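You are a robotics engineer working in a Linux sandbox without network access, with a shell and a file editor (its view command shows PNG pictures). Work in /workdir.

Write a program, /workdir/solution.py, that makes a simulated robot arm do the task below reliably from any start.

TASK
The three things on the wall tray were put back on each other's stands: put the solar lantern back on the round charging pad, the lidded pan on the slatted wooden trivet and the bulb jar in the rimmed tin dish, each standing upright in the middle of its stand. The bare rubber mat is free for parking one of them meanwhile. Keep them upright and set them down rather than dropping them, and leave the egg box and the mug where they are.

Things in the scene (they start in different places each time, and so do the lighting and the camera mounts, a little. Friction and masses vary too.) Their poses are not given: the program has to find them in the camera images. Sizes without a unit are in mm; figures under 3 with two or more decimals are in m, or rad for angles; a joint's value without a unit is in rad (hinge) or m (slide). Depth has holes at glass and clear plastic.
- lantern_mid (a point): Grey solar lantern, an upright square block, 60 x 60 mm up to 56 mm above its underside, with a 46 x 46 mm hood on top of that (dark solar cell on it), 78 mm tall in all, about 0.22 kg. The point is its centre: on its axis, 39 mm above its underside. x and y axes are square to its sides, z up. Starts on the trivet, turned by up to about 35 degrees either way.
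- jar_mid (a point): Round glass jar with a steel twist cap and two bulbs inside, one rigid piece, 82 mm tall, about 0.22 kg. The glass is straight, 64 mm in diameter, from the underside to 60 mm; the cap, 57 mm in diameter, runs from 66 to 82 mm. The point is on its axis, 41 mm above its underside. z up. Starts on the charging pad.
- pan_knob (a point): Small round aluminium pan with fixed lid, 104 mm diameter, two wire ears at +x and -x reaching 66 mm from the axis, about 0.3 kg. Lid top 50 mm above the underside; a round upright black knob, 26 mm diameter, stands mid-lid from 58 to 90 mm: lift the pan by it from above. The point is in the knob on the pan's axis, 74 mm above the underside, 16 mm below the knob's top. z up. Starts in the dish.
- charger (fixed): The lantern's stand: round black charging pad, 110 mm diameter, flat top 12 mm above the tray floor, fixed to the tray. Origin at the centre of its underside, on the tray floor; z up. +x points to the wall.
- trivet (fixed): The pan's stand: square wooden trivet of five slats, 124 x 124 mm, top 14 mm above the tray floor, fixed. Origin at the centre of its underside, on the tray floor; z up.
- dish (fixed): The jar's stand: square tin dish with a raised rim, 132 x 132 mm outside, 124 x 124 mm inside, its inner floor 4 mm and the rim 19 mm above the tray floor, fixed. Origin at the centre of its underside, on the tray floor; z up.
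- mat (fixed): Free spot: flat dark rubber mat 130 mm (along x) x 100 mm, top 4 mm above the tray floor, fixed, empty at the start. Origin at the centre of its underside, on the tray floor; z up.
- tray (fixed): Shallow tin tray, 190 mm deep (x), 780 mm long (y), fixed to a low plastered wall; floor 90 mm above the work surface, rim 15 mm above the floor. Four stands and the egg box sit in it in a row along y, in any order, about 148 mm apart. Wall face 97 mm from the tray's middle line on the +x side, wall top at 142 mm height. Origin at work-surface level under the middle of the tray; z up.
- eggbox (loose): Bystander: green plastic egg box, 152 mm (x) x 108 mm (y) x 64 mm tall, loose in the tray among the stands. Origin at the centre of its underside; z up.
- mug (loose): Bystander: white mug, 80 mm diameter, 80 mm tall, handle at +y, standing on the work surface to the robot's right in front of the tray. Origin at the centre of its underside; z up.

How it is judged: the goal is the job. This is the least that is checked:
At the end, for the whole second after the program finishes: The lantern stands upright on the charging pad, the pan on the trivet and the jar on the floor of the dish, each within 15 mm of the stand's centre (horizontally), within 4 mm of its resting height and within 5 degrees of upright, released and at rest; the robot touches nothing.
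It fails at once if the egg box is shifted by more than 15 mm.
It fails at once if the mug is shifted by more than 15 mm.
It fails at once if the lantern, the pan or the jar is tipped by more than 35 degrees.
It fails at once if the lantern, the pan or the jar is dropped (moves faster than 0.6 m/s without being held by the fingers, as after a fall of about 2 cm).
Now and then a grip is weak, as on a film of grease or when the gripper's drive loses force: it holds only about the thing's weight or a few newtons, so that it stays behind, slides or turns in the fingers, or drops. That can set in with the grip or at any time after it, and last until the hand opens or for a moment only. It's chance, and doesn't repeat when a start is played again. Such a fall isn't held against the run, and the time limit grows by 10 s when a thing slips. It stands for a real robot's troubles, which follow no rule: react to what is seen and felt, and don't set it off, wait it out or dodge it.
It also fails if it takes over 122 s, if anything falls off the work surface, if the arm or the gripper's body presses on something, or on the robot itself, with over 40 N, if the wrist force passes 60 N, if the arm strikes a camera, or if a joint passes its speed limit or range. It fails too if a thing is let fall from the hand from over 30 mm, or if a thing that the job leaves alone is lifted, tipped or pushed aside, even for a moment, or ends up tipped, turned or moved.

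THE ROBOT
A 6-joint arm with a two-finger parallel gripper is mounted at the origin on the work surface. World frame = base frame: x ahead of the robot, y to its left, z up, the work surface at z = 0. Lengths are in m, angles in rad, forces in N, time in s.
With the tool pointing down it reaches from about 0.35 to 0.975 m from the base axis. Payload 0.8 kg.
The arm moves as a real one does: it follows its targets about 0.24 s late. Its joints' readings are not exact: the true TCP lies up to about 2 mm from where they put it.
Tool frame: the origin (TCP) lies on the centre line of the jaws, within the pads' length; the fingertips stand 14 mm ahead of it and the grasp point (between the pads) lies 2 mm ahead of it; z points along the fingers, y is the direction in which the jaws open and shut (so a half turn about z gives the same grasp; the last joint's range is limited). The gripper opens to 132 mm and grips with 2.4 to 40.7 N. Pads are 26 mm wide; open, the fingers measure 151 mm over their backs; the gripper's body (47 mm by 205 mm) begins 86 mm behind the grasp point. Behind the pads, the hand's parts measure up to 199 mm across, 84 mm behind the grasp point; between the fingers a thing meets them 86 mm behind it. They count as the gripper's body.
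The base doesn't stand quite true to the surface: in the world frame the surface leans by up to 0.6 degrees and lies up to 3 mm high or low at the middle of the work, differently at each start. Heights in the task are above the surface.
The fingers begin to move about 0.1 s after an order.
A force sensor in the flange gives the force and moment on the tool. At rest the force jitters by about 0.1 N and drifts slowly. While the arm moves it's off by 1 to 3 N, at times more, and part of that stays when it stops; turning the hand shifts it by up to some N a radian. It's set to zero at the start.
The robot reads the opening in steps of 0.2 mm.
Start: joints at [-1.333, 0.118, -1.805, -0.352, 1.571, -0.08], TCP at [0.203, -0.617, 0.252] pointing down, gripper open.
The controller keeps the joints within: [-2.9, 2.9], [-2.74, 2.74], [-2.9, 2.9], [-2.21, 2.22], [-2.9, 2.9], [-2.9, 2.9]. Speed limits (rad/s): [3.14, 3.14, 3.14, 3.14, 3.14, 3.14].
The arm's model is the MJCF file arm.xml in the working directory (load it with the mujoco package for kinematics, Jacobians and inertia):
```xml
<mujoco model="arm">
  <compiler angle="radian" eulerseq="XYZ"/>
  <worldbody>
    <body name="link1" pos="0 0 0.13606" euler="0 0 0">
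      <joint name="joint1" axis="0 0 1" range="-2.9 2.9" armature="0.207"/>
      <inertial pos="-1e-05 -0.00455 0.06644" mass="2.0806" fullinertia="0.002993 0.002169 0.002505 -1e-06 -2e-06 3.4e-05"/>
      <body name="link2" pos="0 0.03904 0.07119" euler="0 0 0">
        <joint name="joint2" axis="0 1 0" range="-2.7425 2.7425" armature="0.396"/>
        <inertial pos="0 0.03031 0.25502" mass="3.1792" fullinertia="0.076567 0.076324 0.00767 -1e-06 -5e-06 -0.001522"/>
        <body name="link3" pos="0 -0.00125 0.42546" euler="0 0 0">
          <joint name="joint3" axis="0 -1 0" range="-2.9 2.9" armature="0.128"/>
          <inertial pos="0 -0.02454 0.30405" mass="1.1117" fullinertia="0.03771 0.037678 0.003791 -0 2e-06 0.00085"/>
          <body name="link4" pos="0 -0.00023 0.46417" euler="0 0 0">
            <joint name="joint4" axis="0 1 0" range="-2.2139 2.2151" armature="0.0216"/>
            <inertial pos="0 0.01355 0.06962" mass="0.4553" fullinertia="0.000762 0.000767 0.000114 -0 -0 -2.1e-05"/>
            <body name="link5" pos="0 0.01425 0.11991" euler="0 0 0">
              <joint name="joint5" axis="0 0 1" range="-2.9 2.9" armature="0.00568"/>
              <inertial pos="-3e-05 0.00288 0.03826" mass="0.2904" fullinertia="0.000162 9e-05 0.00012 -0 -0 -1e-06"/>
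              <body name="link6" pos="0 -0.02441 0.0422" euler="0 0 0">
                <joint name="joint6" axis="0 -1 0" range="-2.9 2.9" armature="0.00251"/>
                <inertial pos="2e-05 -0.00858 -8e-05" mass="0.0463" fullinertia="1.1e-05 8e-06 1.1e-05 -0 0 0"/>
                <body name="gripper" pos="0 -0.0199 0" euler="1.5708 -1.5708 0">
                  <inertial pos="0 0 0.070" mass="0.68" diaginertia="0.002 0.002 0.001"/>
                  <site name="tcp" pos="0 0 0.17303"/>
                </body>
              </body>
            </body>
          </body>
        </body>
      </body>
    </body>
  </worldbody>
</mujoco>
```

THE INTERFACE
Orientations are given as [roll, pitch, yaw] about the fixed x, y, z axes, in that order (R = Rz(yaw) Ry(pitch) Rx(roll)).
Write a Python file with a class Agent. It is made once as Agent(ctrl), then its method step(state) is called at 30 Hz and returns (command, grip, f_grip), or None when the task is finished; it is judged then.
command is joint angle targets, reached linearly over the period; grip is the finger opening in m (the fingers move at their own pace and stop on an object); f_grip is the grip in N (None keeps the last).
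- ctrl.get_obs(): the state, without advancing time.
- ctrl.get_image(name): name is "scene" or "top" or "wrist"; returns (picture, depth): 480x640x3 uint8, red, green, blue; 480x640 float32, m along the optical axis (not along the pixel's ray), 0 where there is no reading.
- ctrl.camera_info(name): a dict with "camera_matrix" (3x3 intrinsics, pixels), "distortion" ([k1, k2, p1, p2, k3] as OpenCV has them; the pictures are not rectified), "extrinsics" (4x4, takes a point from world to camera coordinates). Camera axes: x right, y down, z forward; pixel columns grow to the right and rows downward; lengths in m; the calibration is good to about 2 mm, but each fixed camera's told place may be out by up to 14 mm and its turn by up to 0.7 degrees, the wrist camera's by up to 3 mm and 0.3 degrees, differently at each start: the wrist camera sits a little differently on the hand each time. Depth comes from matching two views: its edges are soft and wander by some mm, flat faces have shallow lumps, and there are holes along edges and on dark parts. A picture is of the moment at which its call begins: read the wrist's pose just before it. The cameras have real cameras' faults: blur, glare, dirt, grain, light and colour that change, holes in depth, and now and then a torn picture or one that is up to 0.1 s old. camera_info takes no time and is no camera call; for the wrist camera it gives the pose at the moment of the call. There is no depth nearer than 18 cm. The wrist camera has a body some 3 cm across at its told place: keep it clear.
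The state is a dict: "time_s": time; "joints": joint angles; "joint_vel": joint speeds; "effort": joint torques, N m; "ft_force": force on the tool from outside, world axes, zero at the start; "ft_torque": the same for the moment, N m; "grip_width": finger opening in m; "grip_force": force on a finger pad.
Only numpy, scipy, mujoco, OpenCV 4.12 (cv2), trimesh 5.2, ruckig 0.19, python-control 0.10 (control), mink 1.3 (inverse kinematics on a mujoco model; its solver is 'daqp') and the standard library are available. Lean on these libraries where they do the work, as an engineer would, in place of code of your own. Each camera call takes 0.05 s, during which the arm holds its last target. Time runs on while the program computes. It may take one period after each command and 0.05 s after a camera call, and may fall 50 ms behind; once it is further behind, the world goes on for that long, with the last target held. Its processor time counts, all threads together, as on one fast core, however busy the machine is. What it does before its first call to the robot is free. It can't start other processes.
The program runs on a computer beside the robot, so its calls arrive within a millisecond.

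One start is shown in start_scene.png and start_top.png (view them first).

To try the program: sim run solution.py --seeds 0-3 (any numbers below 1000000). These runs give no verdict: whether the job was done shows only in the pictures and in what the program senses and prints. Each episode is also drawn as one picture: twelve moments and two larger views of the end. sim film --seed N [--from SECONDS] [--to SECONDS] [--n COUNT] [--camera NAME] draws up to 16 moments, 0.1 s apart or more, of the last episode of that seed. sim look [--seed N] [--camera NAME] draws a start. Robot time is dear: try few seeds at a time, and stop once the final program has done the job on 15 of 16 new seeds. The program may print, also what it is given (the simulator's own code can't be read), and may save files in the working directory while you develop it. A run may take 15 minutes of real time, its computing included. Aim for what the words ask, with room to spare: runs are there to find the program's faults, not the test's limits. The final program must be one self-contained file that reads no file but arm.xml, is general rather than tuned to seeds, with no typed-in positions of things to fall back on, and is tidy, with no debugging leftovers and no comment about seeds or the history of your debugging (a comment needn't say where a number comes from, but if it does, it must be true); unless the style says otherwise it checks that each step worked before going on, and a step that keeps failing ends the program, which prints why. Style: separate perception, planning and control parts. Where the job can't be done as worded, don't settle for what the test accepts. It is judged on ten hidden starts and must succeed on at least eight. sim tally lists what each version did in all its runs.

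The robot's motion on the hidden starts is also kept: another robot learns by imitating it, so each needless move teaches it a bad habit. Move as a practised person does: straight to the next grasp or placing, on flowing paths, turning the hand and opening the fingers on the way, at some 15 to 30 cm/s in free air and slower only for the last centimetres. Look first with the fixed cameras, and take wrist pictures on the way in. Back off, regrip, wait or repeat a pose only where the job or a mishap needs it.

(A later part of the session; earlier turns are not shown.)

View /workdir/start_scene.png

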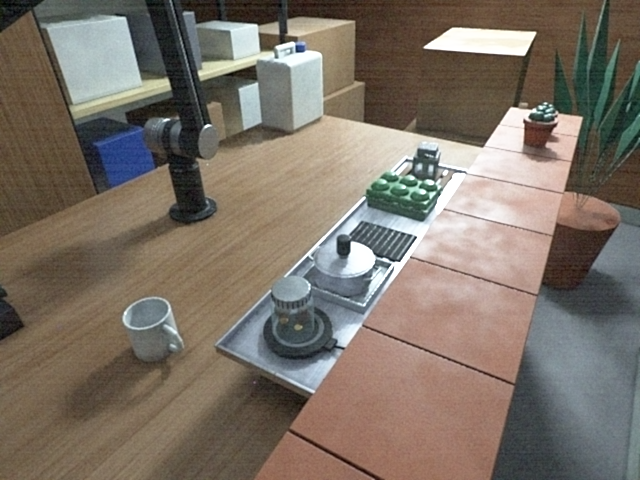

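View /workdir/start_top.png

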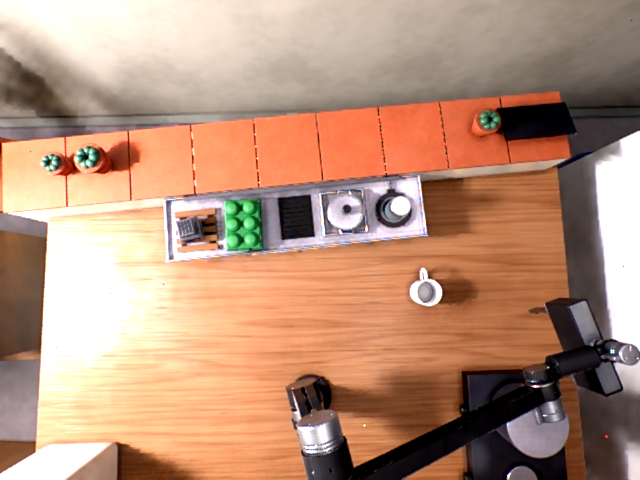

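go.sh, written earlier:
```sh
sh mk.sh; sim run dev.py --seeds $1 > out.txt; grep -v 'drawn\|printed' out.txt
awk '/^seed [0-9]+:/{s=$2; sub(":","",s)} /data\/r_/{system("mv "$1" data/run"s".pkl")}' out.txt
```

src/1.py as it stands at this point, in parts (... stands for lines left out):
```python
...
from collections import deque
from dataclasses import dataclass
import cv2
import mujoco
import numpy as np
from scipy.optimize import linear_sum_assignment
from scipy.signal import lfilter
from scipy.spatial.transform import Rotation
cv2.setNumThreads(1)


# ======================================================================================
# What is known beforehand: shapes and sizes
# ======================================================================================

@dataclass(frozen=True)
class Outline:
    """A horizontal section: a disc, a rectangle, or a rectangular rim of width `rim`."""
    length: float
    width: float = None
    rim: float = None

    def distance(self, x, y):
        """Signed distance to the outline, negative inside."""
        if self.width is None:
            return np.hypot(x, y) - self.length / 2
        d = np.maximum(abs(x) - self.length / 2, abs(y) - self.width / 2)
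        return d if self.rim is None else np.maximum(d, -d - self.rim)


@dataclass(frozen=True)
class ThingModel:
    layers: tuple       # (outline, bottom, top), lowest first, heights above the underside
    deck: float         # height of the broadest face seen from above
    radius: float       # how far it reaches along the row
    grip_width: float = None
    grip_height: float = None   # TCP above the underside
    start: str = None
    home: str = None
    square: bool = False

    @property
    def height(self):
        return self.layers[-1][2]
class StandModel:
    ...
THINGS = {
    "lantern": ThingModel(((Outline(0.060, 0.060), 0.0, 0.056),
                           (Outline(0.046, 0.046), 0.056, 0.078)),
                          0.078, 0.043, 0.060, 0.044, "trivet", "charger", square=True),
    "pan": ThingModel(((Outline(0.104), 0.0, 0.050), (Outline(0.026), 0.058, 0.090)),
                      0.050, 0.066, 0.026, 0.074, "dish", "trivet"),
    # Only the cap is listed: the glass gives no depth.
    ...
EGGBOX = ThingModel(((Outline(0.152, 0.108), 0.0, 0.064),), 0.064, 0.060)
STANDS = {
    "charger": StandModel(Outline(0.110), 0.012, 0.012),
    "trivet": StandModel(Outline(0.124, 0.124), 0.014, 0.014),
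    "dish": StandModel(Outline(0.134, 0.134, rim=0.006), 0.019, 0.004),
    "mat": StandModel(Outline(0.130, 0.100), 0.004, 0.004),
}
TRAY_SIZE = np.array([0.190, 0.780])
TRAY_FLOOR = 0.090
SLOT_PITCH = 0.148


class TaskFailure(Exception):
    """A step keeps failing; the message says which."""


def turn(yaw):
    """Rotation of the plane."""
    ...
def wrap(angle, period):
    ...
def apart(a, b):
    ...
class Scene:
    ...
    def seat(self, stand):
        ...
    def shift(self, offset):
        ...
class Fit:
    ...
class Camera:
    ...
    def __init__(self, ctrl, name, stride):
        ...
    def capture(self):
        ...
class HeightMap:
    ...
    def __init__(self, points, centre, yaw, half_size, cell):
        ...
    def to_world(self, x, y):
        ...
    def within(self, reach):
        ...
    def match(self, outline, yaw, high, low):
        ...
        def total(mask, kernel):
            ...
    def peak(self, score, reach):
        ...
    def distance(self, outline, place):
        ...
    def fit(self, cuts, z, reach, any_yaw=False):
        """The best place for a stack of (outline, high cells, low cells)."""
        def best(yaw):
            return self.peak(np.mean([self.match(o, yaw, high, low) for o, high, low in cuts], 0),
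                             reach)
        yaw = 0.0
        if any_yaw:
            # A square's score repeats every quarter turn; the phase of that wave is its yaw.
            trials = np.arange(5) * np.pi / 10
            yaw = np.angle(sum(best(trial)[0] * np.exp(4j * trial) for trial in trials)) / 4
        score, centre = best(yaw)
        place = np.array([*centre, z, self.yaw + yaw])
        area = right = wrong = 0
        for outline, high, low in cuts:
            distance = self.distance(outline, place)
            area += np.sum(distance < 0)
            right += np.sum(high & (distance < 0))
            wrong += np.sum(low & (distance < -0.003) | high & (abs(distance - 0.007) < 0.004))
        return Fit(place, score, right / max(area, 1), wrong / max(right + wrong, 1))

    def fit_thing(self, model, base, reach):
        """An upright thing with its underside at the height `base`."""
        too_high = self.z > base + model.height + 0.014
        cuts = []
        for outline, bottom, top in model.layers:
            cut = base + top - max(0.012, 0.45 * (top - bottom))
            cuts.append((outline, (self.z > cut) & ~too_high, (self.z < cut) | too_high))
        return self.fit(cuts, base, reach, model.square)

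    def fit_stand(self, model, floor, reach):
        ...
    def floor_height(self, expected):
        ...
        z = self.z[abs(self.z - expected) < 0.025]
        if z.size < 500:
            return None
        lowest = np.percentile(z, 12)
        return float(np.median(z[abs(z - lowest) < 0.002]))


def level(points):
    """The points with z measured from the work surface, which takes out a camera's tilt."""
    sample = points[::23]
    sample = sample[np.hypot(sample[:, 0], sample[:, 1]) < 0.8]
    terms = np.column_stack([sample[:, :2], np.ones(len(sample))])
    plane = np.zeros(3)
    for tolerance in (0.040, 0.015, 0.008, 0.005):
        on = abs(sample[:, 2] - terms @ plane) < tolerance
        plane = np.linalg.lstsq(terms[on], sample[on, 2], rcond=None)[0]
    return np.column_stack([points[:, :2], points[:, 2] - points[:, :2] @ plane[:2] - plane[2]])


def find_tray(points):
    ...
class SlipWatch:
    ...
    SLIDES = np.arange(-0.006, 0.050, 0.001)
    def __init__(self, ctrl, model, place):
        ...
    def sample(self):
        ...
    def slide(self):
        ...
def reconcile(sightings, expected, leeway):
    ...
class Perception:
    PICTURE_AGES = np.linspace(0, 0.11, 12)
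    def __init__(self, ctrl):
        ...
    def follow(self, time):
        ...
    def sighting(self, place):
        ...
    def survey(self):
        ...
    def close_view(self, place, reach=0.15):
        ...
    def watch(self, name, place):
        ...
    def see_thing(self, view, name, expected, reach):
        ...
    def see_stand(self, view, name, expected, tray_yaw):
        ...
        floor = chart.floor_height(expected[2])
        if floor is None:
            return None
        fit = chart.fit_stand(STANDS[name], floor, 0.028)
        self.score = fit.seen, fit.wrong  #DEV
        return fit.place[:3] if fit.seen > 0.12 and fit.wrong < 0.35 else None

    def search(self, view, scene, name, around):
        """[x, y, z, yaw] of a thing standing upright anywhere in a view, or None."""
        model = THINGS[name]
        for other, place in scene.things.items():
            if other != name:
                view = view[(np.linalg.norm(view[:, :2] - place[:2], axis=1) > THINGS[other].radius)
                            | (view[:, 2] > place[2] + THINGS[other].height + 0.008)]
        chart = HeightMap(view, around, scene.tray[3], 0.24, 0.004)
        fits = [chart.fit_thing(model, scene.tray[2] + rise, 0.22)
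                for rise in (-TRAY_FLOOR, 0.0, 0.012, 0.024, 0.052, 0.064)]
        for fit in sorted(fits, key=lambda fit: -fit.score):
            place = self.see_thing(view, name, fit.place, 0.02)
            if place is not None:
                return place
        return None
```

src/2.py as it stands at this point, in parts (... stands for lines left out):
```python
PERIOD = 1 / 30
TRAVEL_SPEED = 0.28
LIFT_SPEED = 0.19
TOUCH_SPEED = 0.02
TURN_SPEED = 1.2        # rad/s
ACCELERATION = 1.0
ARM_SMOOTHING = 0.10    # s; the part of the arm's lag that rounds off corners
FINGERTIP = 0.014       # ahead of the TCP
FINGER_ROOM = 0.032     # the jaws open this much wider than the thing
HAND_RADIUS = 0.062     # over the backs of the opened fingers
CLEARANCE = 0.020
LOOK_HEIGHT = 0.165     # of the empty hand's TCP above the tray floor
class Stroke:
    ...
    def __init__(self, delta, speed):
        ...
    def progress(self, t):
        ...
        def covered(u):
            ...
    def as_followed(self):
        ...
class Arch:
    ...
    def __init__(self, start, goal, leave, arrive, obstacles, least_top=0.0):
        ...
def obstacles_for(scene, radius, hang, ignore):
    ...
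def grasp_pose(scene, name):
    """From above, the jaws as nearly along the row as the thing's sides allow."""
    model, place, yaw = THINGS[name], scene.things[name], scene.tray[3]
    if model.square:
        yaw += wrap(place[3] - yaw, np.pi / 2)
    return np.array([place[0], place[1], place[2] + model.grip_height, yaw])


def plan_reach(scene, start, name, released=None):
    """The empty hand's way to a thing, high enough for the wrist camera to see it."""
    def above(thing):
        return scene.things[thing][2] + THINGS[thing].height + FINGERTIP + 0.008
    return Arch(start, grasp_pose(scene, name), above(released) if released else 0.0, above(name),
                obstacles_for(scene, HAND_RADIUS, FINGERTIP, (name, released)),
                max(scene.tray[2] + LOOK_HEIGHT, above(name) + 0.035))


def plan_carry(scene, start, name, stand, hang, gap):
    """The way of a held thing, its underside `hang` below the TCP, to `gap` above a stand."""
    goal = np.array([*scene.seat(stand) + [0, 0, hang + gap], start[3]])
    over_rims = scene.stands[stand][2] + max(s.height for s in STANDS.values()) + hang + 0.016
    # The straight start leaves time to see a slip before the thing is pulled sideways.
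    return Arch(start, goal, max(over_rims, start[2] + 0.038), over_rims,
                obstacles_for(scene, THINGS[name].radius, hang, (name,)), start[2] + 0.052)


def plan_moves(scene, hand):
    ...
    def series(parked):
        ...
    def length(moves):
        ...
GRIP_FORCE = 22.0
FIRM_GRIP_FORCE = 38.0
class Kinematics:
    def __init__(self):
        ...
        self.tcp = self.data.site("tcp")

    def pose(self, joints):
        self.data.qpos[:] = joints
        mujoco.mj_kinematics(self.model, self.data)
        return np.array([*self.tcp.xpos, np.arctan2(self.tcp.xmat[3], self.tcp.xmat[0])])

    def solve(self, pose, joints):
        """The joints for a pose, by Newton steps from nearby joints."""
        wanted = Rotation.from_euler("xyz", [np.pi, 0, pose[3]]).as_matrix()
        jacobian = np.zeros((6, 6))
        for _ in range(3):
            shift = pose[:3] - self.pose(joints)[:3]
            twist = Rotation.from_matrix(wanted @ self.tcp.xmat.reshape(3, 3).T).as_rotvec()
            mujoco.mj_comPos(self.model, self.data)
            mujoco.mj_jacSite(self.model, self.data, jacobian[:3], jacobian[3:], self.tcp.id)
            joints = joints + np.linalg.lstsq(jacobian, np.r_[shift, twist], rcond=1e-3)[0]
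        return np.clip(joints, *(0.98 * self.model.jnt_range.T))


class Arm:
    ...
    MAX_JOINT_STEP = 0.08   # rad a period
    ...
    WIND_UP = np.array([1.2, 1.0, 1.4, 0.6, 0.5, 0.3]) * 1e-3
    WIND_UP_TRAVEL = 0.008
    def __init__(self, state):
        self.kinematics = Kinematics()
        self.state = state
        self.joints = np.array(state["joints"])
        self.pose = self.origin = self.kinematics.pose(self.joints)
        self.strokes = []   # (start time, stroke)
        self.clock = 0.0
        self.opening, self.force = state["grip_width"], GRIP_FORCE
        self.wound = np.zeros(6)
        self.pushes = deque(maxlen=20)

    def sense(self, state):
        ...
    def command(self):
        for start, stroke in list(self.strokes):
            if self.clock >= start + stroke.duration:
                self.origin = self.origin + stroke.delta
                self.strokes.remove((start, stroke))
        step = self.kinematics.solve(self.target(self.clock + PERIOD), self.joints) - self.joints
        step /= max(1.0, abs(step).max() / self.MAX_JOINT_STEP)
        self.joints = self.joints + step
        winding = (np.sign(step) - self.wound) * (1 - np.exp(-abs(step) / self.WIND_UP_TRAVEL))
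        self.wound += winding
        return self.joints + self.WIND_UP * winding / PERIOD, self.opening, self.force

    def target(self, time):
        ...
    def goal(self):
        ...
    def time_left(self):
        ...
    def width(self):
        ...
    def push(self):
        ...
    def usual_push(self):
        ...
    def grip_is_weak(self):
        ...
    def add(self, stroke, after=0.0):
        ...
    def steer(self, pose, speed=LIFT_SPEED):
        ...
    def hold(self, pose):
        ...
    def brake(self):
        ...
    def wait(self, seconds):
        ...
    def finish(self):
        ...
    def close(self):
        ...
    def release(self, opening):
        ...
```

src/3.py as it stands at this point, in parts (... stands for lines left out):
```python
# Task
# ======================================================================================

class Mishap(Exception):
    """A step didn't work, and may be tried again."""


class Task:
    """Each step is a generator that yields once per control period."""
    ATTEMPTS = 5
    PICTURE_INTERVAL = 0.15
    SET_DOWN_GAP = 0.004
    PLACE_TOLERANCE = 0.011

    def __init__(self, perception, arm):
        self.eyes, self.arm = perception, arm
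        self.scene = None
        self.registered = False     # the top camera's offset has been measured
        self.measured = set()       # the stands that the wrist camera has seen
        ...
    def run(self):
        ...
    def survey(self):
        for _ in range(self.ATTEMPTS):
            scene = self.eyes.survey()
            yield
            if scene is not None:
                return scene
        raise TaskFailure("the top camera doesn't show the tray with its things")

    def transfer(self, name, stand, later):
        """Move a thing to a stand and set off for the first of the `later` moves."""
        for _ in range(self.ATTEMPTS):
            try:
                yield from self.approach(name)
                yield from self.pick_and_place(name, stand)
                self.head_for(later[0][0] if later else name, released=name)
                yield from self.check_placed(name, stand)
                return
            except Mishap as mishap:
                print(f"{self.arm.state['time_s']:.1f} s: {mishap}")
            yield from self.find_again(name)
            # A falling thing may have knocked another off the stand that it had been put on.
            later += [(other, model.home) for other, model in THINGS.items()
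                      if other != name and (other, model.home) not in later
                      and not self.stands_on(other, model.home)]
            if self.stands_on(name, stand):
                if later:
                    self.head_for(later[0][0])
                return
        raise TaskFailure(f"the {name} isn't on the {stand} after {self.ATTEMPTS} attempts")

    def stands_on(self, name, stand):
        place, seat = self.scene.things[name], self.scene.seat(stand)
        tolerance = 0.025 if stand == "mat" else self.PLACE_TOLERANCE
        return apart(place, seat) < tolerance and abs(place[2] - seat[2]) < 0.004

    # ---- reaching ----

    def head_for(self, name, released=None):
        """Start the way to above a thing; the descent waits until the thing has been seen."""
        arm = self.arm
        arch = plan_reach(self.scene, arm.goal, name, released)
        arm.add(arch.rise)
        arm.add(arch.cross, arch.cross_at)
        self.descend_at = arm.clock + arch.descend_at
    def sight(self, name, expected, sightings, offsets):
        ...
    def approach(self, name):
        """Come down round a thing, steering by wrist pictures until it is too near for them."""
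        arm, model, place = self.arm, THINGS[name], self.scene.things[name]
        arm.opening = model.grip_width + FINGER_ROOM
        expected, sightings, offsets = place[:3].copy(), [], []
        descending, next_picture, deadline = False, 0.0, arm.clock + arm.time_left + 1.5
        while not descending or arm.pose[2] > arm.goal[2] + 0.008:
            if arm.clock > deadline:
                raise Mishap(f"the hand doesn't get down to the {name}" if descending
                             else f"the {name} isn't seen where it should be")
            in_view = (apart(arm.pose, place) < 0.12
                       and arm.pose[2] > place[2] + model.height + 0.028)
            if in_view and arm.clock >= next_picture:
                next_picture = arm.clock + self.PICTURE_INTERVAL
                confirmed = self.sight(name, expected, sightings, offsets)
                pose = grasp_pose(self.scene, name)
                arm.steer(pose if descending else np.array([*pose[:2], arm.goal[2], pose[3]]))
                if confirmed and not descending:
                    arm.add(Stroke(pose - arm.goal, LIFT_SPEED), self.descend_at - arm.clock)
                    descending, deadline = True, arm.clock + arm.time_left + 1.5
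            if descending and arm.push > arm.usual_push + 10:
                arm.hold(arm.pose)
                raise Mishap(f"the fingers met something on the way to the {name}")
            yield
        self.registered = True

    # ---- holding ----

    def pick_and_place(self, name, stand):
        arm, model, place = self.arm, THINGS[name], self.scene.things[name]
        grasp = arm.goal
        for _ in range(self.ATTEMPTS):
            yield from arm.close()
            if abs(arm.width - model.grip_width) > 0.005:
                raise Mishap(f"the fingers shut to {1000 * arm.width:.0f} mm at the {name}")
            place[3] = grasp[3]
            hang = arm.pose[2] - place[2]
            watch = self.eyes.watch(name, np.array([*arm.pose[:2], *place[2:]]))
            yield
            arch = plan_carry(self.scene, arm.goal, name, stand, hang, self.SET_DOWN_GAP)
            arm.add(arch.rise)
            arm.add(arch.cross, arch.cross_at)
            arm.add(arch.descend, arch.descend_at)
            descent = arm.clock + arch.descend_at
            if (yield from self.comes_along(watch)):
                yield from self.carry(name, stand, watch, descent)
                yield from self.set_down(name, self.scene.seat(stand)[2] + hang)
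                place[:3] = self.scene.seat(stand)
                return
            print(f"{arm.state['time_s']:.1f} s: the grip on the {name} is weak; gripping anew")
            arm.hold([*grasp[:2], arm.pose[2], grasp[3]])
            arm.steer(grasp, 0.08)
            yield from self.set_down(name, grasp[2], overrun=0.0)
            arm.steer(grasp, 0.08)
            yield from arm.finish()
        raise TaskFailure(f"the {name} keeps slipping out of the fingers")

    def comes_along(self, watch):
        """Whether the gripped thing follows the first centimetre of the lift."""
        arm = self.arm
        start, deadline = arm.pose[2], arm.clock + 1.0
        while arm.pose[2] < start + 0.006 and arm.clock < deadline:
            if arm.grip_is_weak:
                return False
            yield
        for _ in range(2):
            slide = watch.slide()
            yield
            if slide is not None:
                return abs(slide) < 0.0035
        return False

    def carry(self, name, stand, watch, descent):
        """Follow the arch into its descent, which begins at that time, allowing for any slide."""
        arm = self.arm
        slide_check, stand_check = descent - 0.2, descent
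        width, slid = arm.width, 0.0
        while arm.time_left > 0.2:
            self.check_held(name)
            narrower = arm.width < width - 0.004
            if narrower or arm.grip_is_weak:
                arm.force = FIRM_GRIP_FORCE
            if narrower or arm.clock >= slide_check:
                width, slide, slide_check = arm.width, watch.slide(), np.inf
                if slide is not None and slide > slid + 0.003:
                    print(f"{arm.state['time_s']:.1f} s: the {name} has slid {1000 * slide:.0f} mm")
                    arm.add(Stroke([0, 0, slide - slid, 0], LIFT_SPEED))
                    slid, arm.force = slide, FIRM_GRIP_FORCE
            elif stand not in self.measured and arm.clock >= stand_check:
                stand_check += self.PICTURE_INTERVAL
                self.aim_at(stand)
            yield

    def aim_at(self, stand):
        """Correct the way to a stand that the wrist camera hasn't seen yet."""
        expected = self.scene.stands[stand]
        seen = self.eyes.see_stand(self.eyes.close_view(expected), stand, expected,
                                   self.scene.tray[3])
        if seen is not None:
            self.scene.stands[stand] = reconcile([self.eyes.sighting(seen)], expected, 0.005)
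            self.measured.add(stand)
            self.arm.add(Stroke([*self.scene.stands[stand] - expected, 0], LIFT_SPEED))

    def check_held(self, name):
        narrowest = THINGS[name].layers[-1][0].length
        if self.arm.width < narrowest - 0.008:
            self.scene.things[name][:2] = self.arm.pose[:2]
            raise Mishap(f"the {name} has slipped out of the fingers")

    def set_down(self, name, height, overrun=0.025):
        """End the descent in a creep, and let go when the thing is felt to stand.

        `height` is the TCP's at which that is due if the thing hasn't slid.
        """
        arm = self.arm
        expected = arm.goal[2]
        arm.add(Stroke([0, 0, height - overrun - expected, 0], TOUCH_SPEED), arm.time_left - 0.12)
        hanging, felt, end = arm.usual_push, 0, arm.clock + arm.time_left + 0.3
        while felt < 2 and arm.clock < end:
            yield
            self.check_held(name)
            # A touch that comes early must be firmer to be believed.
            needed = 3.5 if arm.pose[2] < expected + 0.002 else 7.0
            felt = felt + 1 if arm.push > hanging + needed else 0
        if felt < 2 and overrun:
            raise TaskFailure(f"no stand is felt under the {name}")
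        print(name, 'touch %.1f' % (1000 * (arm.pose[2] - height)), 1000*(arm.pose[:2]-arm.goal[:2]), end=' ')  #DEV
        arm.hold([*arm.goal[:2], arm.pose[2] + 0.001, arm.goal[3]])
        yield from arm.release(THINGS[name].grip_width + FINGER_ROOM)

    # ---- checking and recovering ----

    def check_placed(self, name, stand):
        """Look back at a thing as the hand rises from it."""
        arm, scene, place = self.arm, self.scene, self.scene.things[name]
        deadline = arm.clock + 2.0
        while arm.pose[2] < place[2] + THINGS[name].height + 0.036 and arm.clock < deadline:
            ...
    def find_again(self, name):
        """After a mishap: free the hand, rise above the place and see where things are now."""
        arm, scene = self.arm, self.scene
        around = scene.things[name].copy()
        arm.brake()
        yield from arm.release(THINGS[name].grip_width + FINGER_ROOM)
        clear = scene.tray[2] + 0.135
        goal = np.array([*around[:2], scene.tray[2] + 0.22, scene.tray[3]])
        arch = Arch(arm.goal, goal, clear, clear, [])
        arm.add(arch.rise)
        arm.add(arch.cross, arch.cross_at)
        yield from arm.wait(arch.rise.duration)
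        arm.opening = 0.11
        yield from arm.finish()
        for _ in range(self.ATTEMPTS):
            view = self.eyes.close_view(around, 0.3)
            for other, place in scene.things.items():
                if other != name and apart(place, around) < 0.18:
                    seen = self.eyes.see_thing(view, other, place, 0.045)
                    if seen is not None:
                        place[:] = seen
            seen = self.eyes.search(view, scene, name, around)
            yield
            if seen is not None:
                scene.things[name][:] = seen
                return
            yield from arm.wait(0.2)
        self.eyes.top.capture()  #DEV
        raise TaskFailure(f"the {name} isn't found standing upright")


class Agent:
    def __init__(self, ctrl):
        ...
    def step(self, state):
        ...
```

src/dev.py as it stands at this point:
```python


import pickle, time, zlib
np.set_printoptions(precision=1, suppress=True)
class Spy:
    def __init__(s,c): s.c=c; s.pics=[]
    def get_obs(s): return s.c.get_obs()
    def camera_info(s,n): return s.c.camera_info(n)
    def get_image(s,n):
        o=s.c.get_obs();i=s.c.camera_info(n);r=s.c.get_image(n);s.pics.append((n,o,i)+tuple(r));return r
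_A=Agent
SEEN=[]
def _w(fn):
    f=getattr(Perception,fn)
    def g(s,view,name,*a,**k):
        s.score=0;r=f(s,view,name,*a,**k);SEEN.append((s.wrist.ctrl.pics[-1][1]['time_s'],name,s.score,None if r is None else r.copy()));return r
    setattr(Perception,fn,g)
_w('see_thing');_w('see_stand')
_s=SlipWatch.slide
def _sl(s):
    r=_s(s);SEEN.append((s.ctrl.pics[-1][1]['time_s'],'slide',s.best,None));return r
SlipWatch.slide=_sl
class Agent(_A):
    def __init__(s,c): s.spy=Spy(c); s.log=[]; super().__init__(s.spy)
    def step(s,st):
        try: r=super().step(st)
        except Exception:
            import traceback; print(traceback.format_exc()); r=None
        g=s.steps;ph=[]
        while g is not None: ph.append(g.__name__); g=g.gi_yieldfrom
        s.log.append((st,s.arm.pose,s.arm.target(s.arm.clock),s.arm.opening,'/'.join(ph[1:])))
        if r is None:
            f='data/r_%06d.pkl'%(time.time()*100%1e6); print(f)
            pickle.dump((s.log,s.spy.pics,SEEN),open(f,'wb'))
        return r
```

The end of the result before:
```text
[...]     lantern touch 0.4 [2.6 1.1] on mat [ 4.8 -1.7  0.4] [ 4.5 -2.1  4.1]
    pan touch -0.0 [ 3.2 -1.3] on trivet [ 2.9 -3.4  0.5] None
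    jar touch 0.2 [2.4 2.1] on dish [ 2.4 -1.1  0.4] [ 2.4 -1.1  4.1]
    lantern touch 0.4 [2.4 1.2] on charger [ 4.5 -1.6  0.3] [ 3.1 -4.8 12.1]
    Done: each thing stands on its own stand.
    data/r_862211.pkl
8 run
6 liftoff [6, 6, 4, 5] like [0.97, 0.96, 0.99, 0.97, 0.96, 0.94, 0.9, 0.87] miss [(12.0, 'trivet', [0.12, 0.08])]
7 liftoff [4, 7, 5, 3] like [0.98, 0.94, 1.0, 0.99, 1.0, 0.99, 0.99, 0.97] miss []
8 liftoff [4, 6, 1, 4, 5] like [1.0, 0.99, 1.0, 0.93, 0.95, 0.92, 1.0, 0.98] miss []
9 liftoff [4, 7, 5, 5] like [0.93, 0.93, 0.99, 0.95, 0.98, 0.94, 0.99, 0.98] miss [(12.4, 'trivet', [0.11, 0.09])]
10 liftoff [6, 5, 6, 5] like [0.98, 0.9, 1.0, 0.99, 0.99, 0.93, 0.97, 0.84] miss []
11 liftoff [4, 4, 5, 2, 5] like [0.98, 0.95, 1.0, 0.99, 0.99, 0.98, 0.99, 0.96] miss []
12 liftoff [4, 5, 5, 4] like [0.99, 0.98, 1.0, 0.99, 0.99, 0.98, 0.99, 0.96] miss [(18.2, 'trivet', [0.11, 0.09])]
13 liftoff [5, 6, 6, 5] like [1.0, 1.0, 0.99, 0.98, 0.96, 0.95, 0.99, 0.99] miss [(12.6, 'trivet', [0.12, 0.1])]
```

```bash
cd /workdir; python - <<'E'
import pickle,numpy as np
np.set_printoptions(precision=2,suppress=True,linewidth=160)
for k in (13,12):
    log=pickle.load(open(f'data/run{k}.pkl','rb'))[0]
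    V=np.array([l[0]['joint_vel'] for l in log]);i=abs(V).max(1).argmax()
    for l in log[max(i-4,0):i+4]:print(k,round(l[0]['time_s'],2),l[0]['joint_vel'],l[1]*1e3,l[2]*1e3,l[4])
E
python plot.py 8; grep drawn out.txt | head -3
```

View /workdir/pics/plot.png

```text
13 18.56 [-0.32 -0.18 -0.03  0.24  0.12 -1.08] [560.78 131.79 241.46 140.25] [561.05  76.12 256.95 364.08] transfer/approach
13 18.59 [-0.31 -0.16  0.    0.16  0.03 -1.04] [560.33 126.18 243.38 164.84] [560.6   67.17 256.28 399.24] transfer/approach
13 18.62 [-0.32 -0.17  0.01  0.11  0.05 -1.11] [560.54 120.43 245.93 190.01] [560.12  58.83 254.8  431.63] transfer/approach
13 18.66 [-0.39 -0.17  0.    0.06  0.3  -1.26] [561.   114.98 248.84 217.45] [559.7   51.32 252.3  460.89] transfer/approach
13 18.74 [-0.47 -0.12 -0.04  0.01 -0.13 -1.47] [563.28  93.66 254.72 302.59] [559.33  39.31 244.05 505.47] transfer/approach
13 18.77 [-0.46 -0.1  -0.04 -0.   -0.17 -1.37] [564.02  83.78 255.98 334.49] [559.39  34.85 238.53 517.6 ] transfer/approach
13 18.81 [-0.46 -0.05 -0.05 -0.03 -0.03 -1.12] [564.66  74.2  256.57 362.25] [559.54  31.42 232.41 523.96] transfer/approach
13 18.84 [-0.45  0.03 -0.08 -0.17  0.13 -1.16] [565.73  66.33 255.98 385.09] [559.69  29.02 226.05 527.21] transfer/approach
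12 13.67 [ 0.51 -0.13 -0.08  0.04  0.04  0.94] [ 509.23 -124.22  267.44  155.68] [509.07 -54.92 261.43  64.86] transfer/approach
12 13.7 [ 0.53 -0.12 -0.07  0.03 -0.02  0.94] [ 509.99 -114.93  267.83  141.51] [509.6  -45.61 261.43  50.94] transfer/approach
12 13.73 [ 0.52 -0.1  -0.07  0.03 -0.    0.94] [ 510.62 -105.69  268.06  127.47] [510.14 -36.3  261.43  37.01] transfer/approach
12 13.77 [ 0.53 -0.09 -0.06  0.02  0.    0.95] [511.26 -96.38 268.2  113.34] [510.68 -26.97 261.43  23.05] transfer/approach
12 13.8 [ 0.53 -0.07 -0.06  0.02 -0.    0.96] [511.9  -87.06 268.31  99.19] [511.21 -17.8  261.43   9.32] transfer/approach
12 13.88 [ 0.53 -0.03 -0.02  0.01  0.01  0.9 ] [513.66 -63.73 268.62  64.7 ] [511.71  -0.31 260.92 -16.11] transfer/approach
12 13.92 [ 0.52 -0.03 -0.01  0.01  0.01  0.82] [514.41 -54.55 268.75  53.53] [511.27   7.95 259.77 -27.18] transfer/approach
12 13.95 [ 0.52 -0.01 -0.01 -0.01  0.01  0.81] [515.15 -45.54 268.88  43.95] [510.55  15.46 257.66 -36.77] transfer/approach
seed 6 drawn, picture: /workdir/pics/film_25_6.png
seed 7 drawn, picture: /workdir/pics/film_25_7.png
seed 8 drawn, picture: /workdir/pics/film_25_8.png
```

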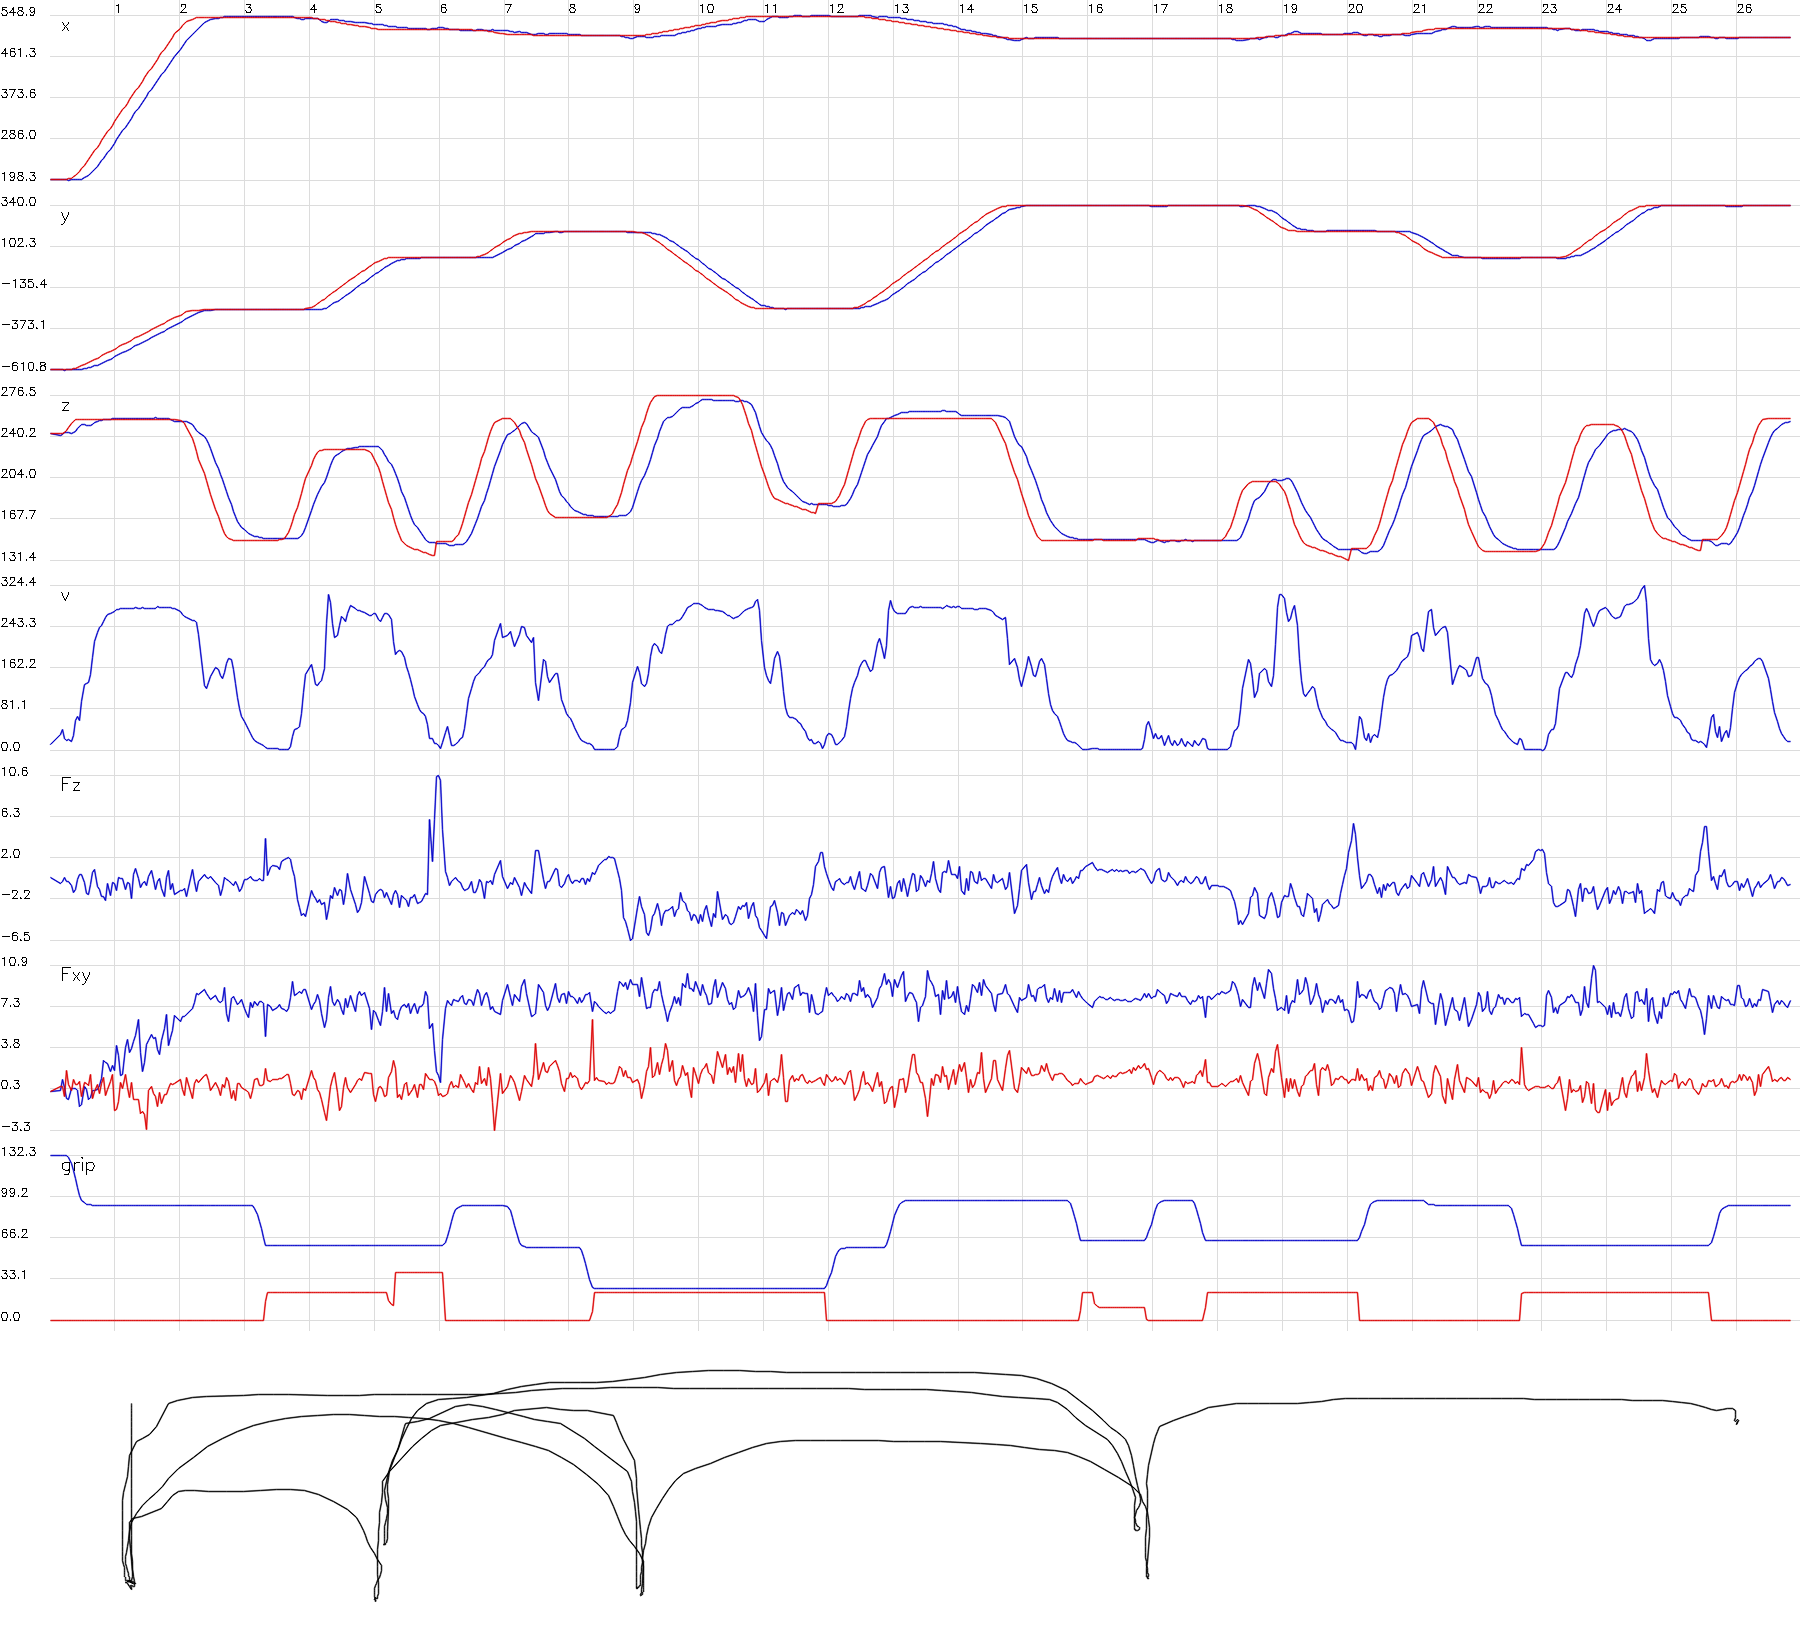

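```bash
cd /workdir; python - <<'E'
def rep(s,a,b):
    assert s.count(a)==1,(s.count(a),a); return s.replace(a,b)
s=open('src/1.py').read()
a=s.index("    def search(")
s=s[:a]+'''    def search(self, view, scene, name, around):
        """(place, axis) of a thing that stands or leans anywhere in a view, or None.

        A leaning thing's place is that of an upright one with the same grip point.
        """
        model = THINGS[name]
        for other, place in scene.things.items():
            if other != name:
                view = view[(np.linalg.norm(view[:, :2] - place[:2], axis=1) > THINGS[other].radius)
                            | (view[:, 2] > place[2] + THINGS[other].deck + 0.008)]
        chart = HeightMap(view, around, scene.tray[3], 0.24, 0.004)
        fits = [chart.fit_thing(model, scene.tray[2] + rise, 0.22)
                for rise in np.arange(0, 0.1, 0.012)]
        for fit in sorted(fits, key=lambda fit: -fit.score)[:5]:
            deck = fit.place[:3] + [0, 0, model.deck]
            face = view - deck
            face = face[(np.hypot(face[:, 0], face[:, 1]) < 0.6 * model.radius)
                        & (abs(face[:, 2]) < 0.018)]
            if len(face) < 50:
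                continue
            axis = np.array([*-fit_plane(face, (0.018, 0.006, 0.003, 0.002))[:2], 1])
            axis /= np.linalg.norm(axis)
            upright = Rotation.align_vectors(UP, axis)[0]
            place = self.see_thing(upright.apply(view - deck) + deck, name, fit.place, 0.025)
            if place is not None:
                underside = upright.inv().apply(place[:3] - deck) + deck
                place[:3] = underside + model.grip_height * (axis - UP)
                if place[2] > scene.tray[2] - 0.010:
                    return place, axis
        return None
'''
a=s.index("def level(");b=s.index("    return np.column_stack([points[:, :2], points[:, 2] - points")
s=s[:a]+'''def fit_plane(points, tolerances):
    """[a, b, c] of z = a x + b y + c, from z = 0 on, dropping outliers at each tolerance."""
    terms = np.column_stack([points[:, :2], np.ones(len(points))])
    plane = np.zeros(3)
    for tolerance in tolerances:
        on = abs(points[:, 2] - terms @ plane) < tolerance
        plane = np.linalg.lstsq(terms[on], points[on, 2], rcond=None)[0]
    return plane


def level(points):
    """The points with z measured from the work surface, which takes out a camera's tilt."""
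    sample = points[::23]
    plane = fit_plane(sample[np.hypot(sample[:, 0], sample[:, 1]) < 0.8],
                      (0.040, 0.015, 0.008, 0.005))
'''+s[b:]
s=rep(s,"SLOT_PITCH = 0.148\n","SLOT_PITCH = 0.148\nUP = np.array([0.0, 0.0, 1.0])\n")
a=s.index("        area = right = wrong = 0");b=s.index("    def fit_thing")
s=s[:a]+'''        shares = []
        for outline, high, low in cuts:
            distance = self.distance(outline, place)
            right = np.sum(high & (distance < 0))
            wrong = np.sum(low & (distance < -0.003) | high & (abs(distance - 0.007) < 0.004))
            shares.append((right / max(np.sum(distance < 0), 1), wrong / max(right + wrong, 1)))
        return Fit(place, score, *np.mean(shares, axis=0))

'''+s[b:]
open('src/1.py','w').write(s)

s=open('src/2.py').read()
s=rep(s,'''def plan_reach(scene, start, name, released=None):''','''def plan_rescue(scene, name, axis, view):
    """(pose, hand tilt, opening) for a fallen thing, with the fingers where there is room."""
    model, pose = THINGS[name], grasp_pose(scene, name)
    around = view[view[:, 2] > pose[2] - FINGERTIP - 0.004, :2] - pose[:2]

    def option(swing):
        yaw = pose[3] + swing
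        pitch, roll = axis[:2] @ turn(yaw)
        opening = model.grip_width + FINGER_ROOM + abs(roll) * (model.height - model.grip_height)
        x, y = abs(around @ turn(yaw)).T
        in_the_way = np.sum((x < 0.018) & (abs(y - opening / 2 - 0.008) < 0.011))
        # The hand follows a lean about the jaws' axis; the squeeze rights the rest.
        tilt = turn(yaw) @ [0, np.arcsin(pitch)]
        return in_the_way / 20 + 4 * abs(roll) + abs(swing) / 2, (np.r_[pose[:3], yaw], tilt, opening)
    swings = np.linspace(-np.pi / 2, np.pi / 2, 3 if model.square else 13)
    swings = swings[abs(pose[3] + swings - scene.tray[3]) < 1.8]
    return min(map(option, swings), key=lambda scored: scored[0])[1]


def plan_reach(scene, start, name, released=None):''')
s=rep(s,'''    goal = np.array([*scene.seat(stand) + [0, 0, hang + gap], start[3]])
''','''    yaw = scene.tray[3] + np.clip(start[3] - scene.tray[3], -np.pi / 4, np.pi / 4)
    goal = np.array([*scene.seat(stand) + [0, 0, hang + gap], yaw])
''')
s=rep(s,'''    def solve(self, pose, joints):
        """The joints for a pose, by Newton steps from nearby joints."""
        wanted = Rotation.from_euler("xyz", [np.pi, 0, pose[3]]).as_matrix()''','''    def solve(self, pose, tilt, joints):
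        """The joints for a pose tilted about world x and y, by Newton steps from nearby joints."""
        wanted = (Rotation.from_rotvec([*tilt, 0])
                  * Rotation.from_euler("xyz", [np.pi, 0, pose[3]])).as_matrix()''')
s=rep(s,'''        step = self.kinematics.solve(self.target(self.clock + PERIOD), self.joints) - self.joints
''','''        self.tilt_now += 0.1 * (self.tilt - self.tilt_now)
        pose = self.target(self.clock + PERIOD)
        step = self.kinematics.solve(pose, self.tilt_now, self.joints) - self.joints
''')
s=rep(s,"        self.wound = np.zeros(6)\n","        self.tilt, self.tilt_now = np.zeros(2), np.zeros(2)\n        self.wound = np.zeros(6)\n")
open('src/2.py','w').write(s)

s=open('src/3.py').read()
a=s.index("    def transfer(");b=s.index("    def stands_on")
s=s[:a]+'''    def transfer(self, name, stand, later):
        """Move a thing to a stand and set off for the first of the `later` moves."""
        rescue = None
        for _ in range(self.ATTEMPTS):
            try:
                if rescue is None:
                    yield from self.approach(name)
                    load = yield from self.pick(name, stand)
                else:
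                    load = yield from self.pick_fallen(name, stand, *rescue)
                yield from self.carry(name, stand, load)
                self.head_for(later[0][0] if later else name, released=name)
                yield from self.check_placed(name, stand)
                return
            except Mishap as mishap:
                self.report(mishap)
            rescue = yield from self.find_again(name)
            # A falling thing may have knocked another off the stand that it had been put on.
            later += [(other, model.home) for other, model in THINGS.items()
                      if other != name and (other, model.home) not in later
                      and not self.stands_on(other, model.home)]
            if self.stands_on(name, stand):
                if later:
                    self.head_for(later[0][0])
                return
        raise TaskFailure(f"the {name} isn't on the {stand} after {self.ATTEMPTS} attempts")

    def report(self, event):
        print(f"{self.arm.state['time_s']:.1f} s: {event}")

'''+s[b:]
a=s.index("    def pick_and_place");b=s.index("    def comes_along")
s=s[:a]+'''    def grip(self, name, tolerance):
        yield from self.arm.close()
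        if abs(self.arm.width - THINGS[name].grip_width) > tolerance:
            raise Mishap(f"the fingers shut to {1000 * self.arm.width:.0f} mm at the {name}")

    def start_carry(self, name, stand, hang):
        arm = self.arm
        watch = self.eyes.watch(name, arm.pose - [0, 0, hang, 0])
        yield
        arch = plan_carry(self.scene, arm.goal, name, stand, hang, self.SET_DOWN_GAP)
        arm.add(arch.rise)
        arm.add(arch.cross, arch.cross_at)
        arm.add(arch.descend, arch.descend_at)
        return Load(hang, watch, arm.clock + arch.descend_at)

    def pick(self, name, stand):
        """Grip the thing between the fingers and set off with it; regrip if the grip is weak."""
        arm, grasp = self.arm, self.arm.goal
        for _ in range(self.ATTEMPTS):
            yield from self.grip(name, 0.005)
            load = yield from self.start_carry(name, stand, arm.pose[2] - self.scene.things[name][2])
            if (yield from self.comes_along(load.watch)):
                return load
            self.report(f"the grip on the {name} is weak; gripping anew")
            # The arm coasts a little, so the way back starts from above where it is now.
            lifting = arm.target(arm.clock)[2] > grasp[2] + 0.005
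            arm.hold([*grasp[:2], arm.pose[2], grasp[3]])
            if lifting:
                arm.steer(grasp, self.CAREFUL_SPEED)
                yield from self.touch_down(name, grasp[2])
            yield from arm.release(THINGS[name].grip_width + FINGER_ROOM)
            arm.steer(grasp, self.CAREFUL_SPEED)
            yield from arm.wait(arm.time_left + 0.2 if lifting else 0.1)
        raise TaskFailure(f"the {name} keeps slipping out of the fingers")

'''.replace("            # The arm coasts a little, so the way back starts from above where it is now.\n","")+s[b:]
s=rep(s,'''    def carry(self, name, stand, watch, descent):
        """Follow the arch into its descent, which begins at that time, allowing for any slide."""''','''    def carry(self, name, stand, load):
        """Follow the arch, allowing for any slide, and let go when the thing is felt to stand."""''')
s=rep(s,"descent - 0.2, descent","load.descent - 0.2, load.descent")
s=rep(s,'''            if narrower or arm.grip_is_weak:
                arm.force = FIRM_GRIP_FORCE
''','')
a=s.index("                width, slide, slide_check");b=s.index("                    arm.add(Stroke([0, 0, slide - slid")
s=s[:a]+'''                width, slide, slide_check = arm.width, load.watch.slide() or 0.0, np.inf
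                if narrower:    # the fingers have run up on to the hood or the cap
                    slide = max(slide, 0.030)
                if slide > slid + 0.003:
                    self.report(f"the {name} has slid about {1000 * slide:.0f} mm in the fingers")
'''+s[b:]
s=rep(s,'''                self.aim_at(stand)
            yield
''','''                self.aim_at(stand)
            yield
        seat = self.scene.seat(stand)
        if not (yield from self.touch_down(name, seat[2] + load.hang - 0.020)):
            # A weak grip slides down the standing thing instead of pressing on it.
            if arm.pose[2] > seat[2] + load.hang:
                raise TaskFailure(f"the {name} doesn't get down on to the {stand}")
        self.scene.things[name][:] = [*seat, arm.goal[3]]
        yield from arm.release(THINGS[name].grip_width + FINGER_ROOM)
''')
a=s.index("    def check_held");b=s.index("    # ---- checking")
s=s[:a]+'''    def check_held(self, name):
        arm = self.arm
        if arm.grip_is_weak:
            arm.force = FIRM_GRIP_FORCE
        if arm.width < THINGS[name].layers[-1][0].length - 0.008:
            self.scene.things[name][:2] = arm.pose[:2]
            raise Mishap(f"the {name} has slipped out of the fingers")

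    def touch_down(self, name, lowest):
        """End the descent in a creep, at most to that height; returns whether a touch is felt."""
        arm = self.arm
        expected = arm.goal[2]
        arm.add(Stroke([0, 0, lowest - expected, 0], TOUCH_SPEED), arm.time_left - 0.12)
        hanging, felt, end = arm.usual_push, 0, arm.clock + arm.time_left + 0.2
        while felt < 2 and arm.clock < end:
            yield
            self.check_held(name)
            # A touch that comes early must be firmer to be believed.
            needed = 3.5 if arm.pose[2] < expected + 0.002 else 7.0
            felt = felt + 1 if arm.push > hanging + needed else 0
        print(name, felt, 'touch %.1f' % (1000 * (arm.pose[2] - lowest) - 14), end=' ')  #DEV
        arm.hold([*arm.goal[:2], arm.pose[2] + 0.001, arm.goal[3]])
        return felt >= 2

'''+s[b:]
s=rep(s,"load.hang - 0.020","load.hang - 0.014")
s=rep(s,'''        """After a mishap: free the hand, rise above the place and see where things are now."""''','''        """After a mishap: free the hand, rise, see where things are now and plan a new grasp."""''')
s=rep(s,"        arm.opening = 0.11\n","        arm.opening, arm.tilt = 0.11, np.zeros(2)\n")
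s=rep(s,'''            seen = self.eyes.search(view, scene, name, around)
            yield
            if seen is not None:
                scene.things[name][:] = seen
                return
''','''            found = self.eyes.search(view, scene, name, around)
            yield
            if found is not None:
                place, axis = found
                print('found', place * [1e3, 1e3, 1e3, 57.3], axis[:2] * 57.3)  #DEV
                if not self.registered:
                    scene.shift(place[:3] - scene.things[name][:3])
                    self.registered = True
                scene.things[name][:] = place
                return plan_rescue(scene, name, axis, view)
''')
s=rep(s,"if other != name and apart(place, around) < 0.18:","if self.registered and other != name and apart(place, around) < 0.2:")
s=rep(s,'''        raise TaskFailure(f"the {name} isn't found standing upright")
''','''        raise TaskFailure(f"the {name} isn't found standing: it may have toppled or left the tray")

    def pick_fallen(self, name, stand, grasp, tilt, opening):
        """Take a thing from wherever it came to rest, right it and set off with it."""
        arm, model = self.arm, THINGS[name]
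        arm.tilt, arm.opening = tilt, opening
        clear = arm.goal[2] - 0.04
        arch = Arch(arm.goal, grasp, clear, clear, [])
        arm.add(arch.cross)
        arm.add(Stroke(arch.descend.delta, 0.12), arch.descend_at)
        for _ in arm.finish():
            self.check_way(name)
            yield
        yield from self.grip(name, 0.012)
        arm.tilt = np.zeros(2)
        arm.add(Stroke([0, 0, 0.025, 0], self.CAREFUL_SPEED))
        yield from arm.finish()
        self.check_held(name)
        return (yield from self.start_carry(name, stand, model.grip_height))
''')
s=rep(s,'''            if descending and arm.push > arm.usual_push + 10:
                arm.hold(arm.pose)
                raise Mishap(f"the fingers met something on the way to the {name}")
            yield
        self.registered = True
''','''            self.check_way(name)
            yield
        self.registered = True

    def check_way(self, name):
        if self.arm.push > self.arm.usual_push + 10:
            self.arm.hold(self.arm.pose + [0, 0, 0.01, 0])
            raise Mishap(f"the fingers met something on the way to the {name}")
''')
s=rep(s,"class Task:",'''@dataclass
class Load:
    """A thing on its way in the hand."""
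    hang: float         # its underside below the TCP
    watch: SlipWatch
    descent: float      # the time at which the hand starts down


class Task:''')
s=rep(s,"    SET_DOWN_GAP = 0.004\n","    CAREFUL_SPEED = 0.08\n    SET_DOWN_GAP = 0.004\n")
open('src/3.py','w').write(s)

s=open('src/dev.py').read()
s=rep(s,"        if r is None:",'''        if INJECT and r is not None:
            c=len(ph)>2 and ph[2]=='carry'
            if c and not getattr(s,'was',0): s.n=getattr(s,'n',0)+1
            s.was=c
            if not hasattr(s,'pl'): rg=np.random.default_rng(); s.pl=(rg.integers(1,4),rg.uniform(*INJECT))
            if c and s.n==s.pl[0] and not hasattr(s,'t0') and apart(s.arm.pose,s.arm.goal)<s.pl[1]: s.t0=st['time_s'];s.w0=st['grip_width'];print('INJECT',s.t0,s.pl)
            if hasattr(s,'t0') and st['time_s']<s.t0+.2: r=(r[0],s.w0+.004,r[2])
        if r is None:''').replace("_A=Agent","INJECT=None\n_A=Agent")
open('src/dev.py','w').write(s)
E
sed -i 's/^INJECT=.*/INJECT=(.06,.11)/' src/dev.py; sh go.sh 14-17; grep drawn out.txt
```

```text
seed 14: ran (17.34 s, 1.24 s of it while the program computed)
  peaks (forces smoothed over 0.04 s; joint_speed as a share of its limit): {'wrist_N': 7.42, 'joint_speed': 0.46}
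    jar 2 touch -0.1 on mat [ 3.3 -3.8 -0.1] [1.5 4.3 4.4]
    INJECT 11.05 (np.int64(2), 0.0961514258095833)
    11.6 s: the lantern has slipped out of the fingers
    Stopped: the lantern isn't found standing: it may have toppled or left the tray.
    data/r_911360.pkl
seed 15: ran (10.67 s, 0.17 s of it while the program computed)
  peaks (forces smoothed over 0.04 s; joint_speed as a share of its limit): {'wrist_N': 3.71, 'joint_speed': 0.25}
    INJECT 5.6167 (np.int64(1), 0.07167526207886851)
    6.0 s: the jar has slid about 30 mm in the fingers
    6.1 s: the jar has slipped out of the fingers
    Stopped: the jar isn't found standing: it may have toppled or left the tray.
    data/r_909570.pkl
seed 16: ran (34.58 s, 0.49 s of it while the program computed)
  peaks (forces smoothed over 0.04 s; joint_speed as a share of its limit): {'wrist_N': 11.6, 'joint_speed': 0.36}
    jar 2 touch 0.9 on mat [ 2.6 -3.   1.2] [ 1.4 -5.4  4.5]
    INJECT 12.3583 (np.int64(2), 0.061870797924312)
    lantern 2 touch 43.6 on charger [-22.  -26.   -0.1] [-22.3 -27.8  11.8]
    on charger [-21.2 -26.8   0.2] [-21.  -28.4  12.1]
    13.8 s: the lantern isn't seen in the middle of the charger
    found [ 504.8 -334.9  108.3  -32.3] [0.6 0.2]
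    lantern 2 touch 0.9 on charger [ 2.9 -1.4  0.7] [ 3.8 -1.1 12.5]
    pan 2 touch 0.6 on trivet [2.  0.9 1.1] None
    jar 2 touch 0.4 on dish [ 3.2 -2.9  0.4] [ 3.2 -3.   4.3]
    Done: each thing stands on its own stand.
    data/r_914031.pkl
seed 17: ran (33.37 s, 0.3 s of it while the program computed)
  peaks (forces smoothed over 0.04 s; joint_speed as a share of its limit): {'wrist_N': 12.29, 'joint_speed': 0.26}
    jar 2 touch 0.5 on mat [ 2.7 -1.5  0.6] [ 2.2 -2.3  3.9]
    lantern 2 touch -0.0 on charger [ 3.3 -1.4 -0.3] [ 2.  -3.9 11.6]
    INJECT 17.9 (np.int64(3), 0.07053781646893512)
    18.3 s: the pan has slipped out of the fingers
    found [566.  229.8 112.7   0. ] [-0.2  0.1]
    pan 2 touch 1.3 on trivet [1.6 3.1 0.1] None
    jar 2 touch 0.2 on dish [ 2.7 -1.1 -0.1] [ 2.7 -1.1  3.7]
    Done: each thing stands on its own stand.
    data/r_913641.pkl
4 run
seed 14 drawn, picture: /workdir/pics/film_29_14.png
seed 15 drawn, picture: /workdir/pics/film_29_15.png
seed 16 drawn, picture: /workdir/pics/film_29_16.png
seed 17 drawn, picture: /workdir/pics/film_29_17.png
```

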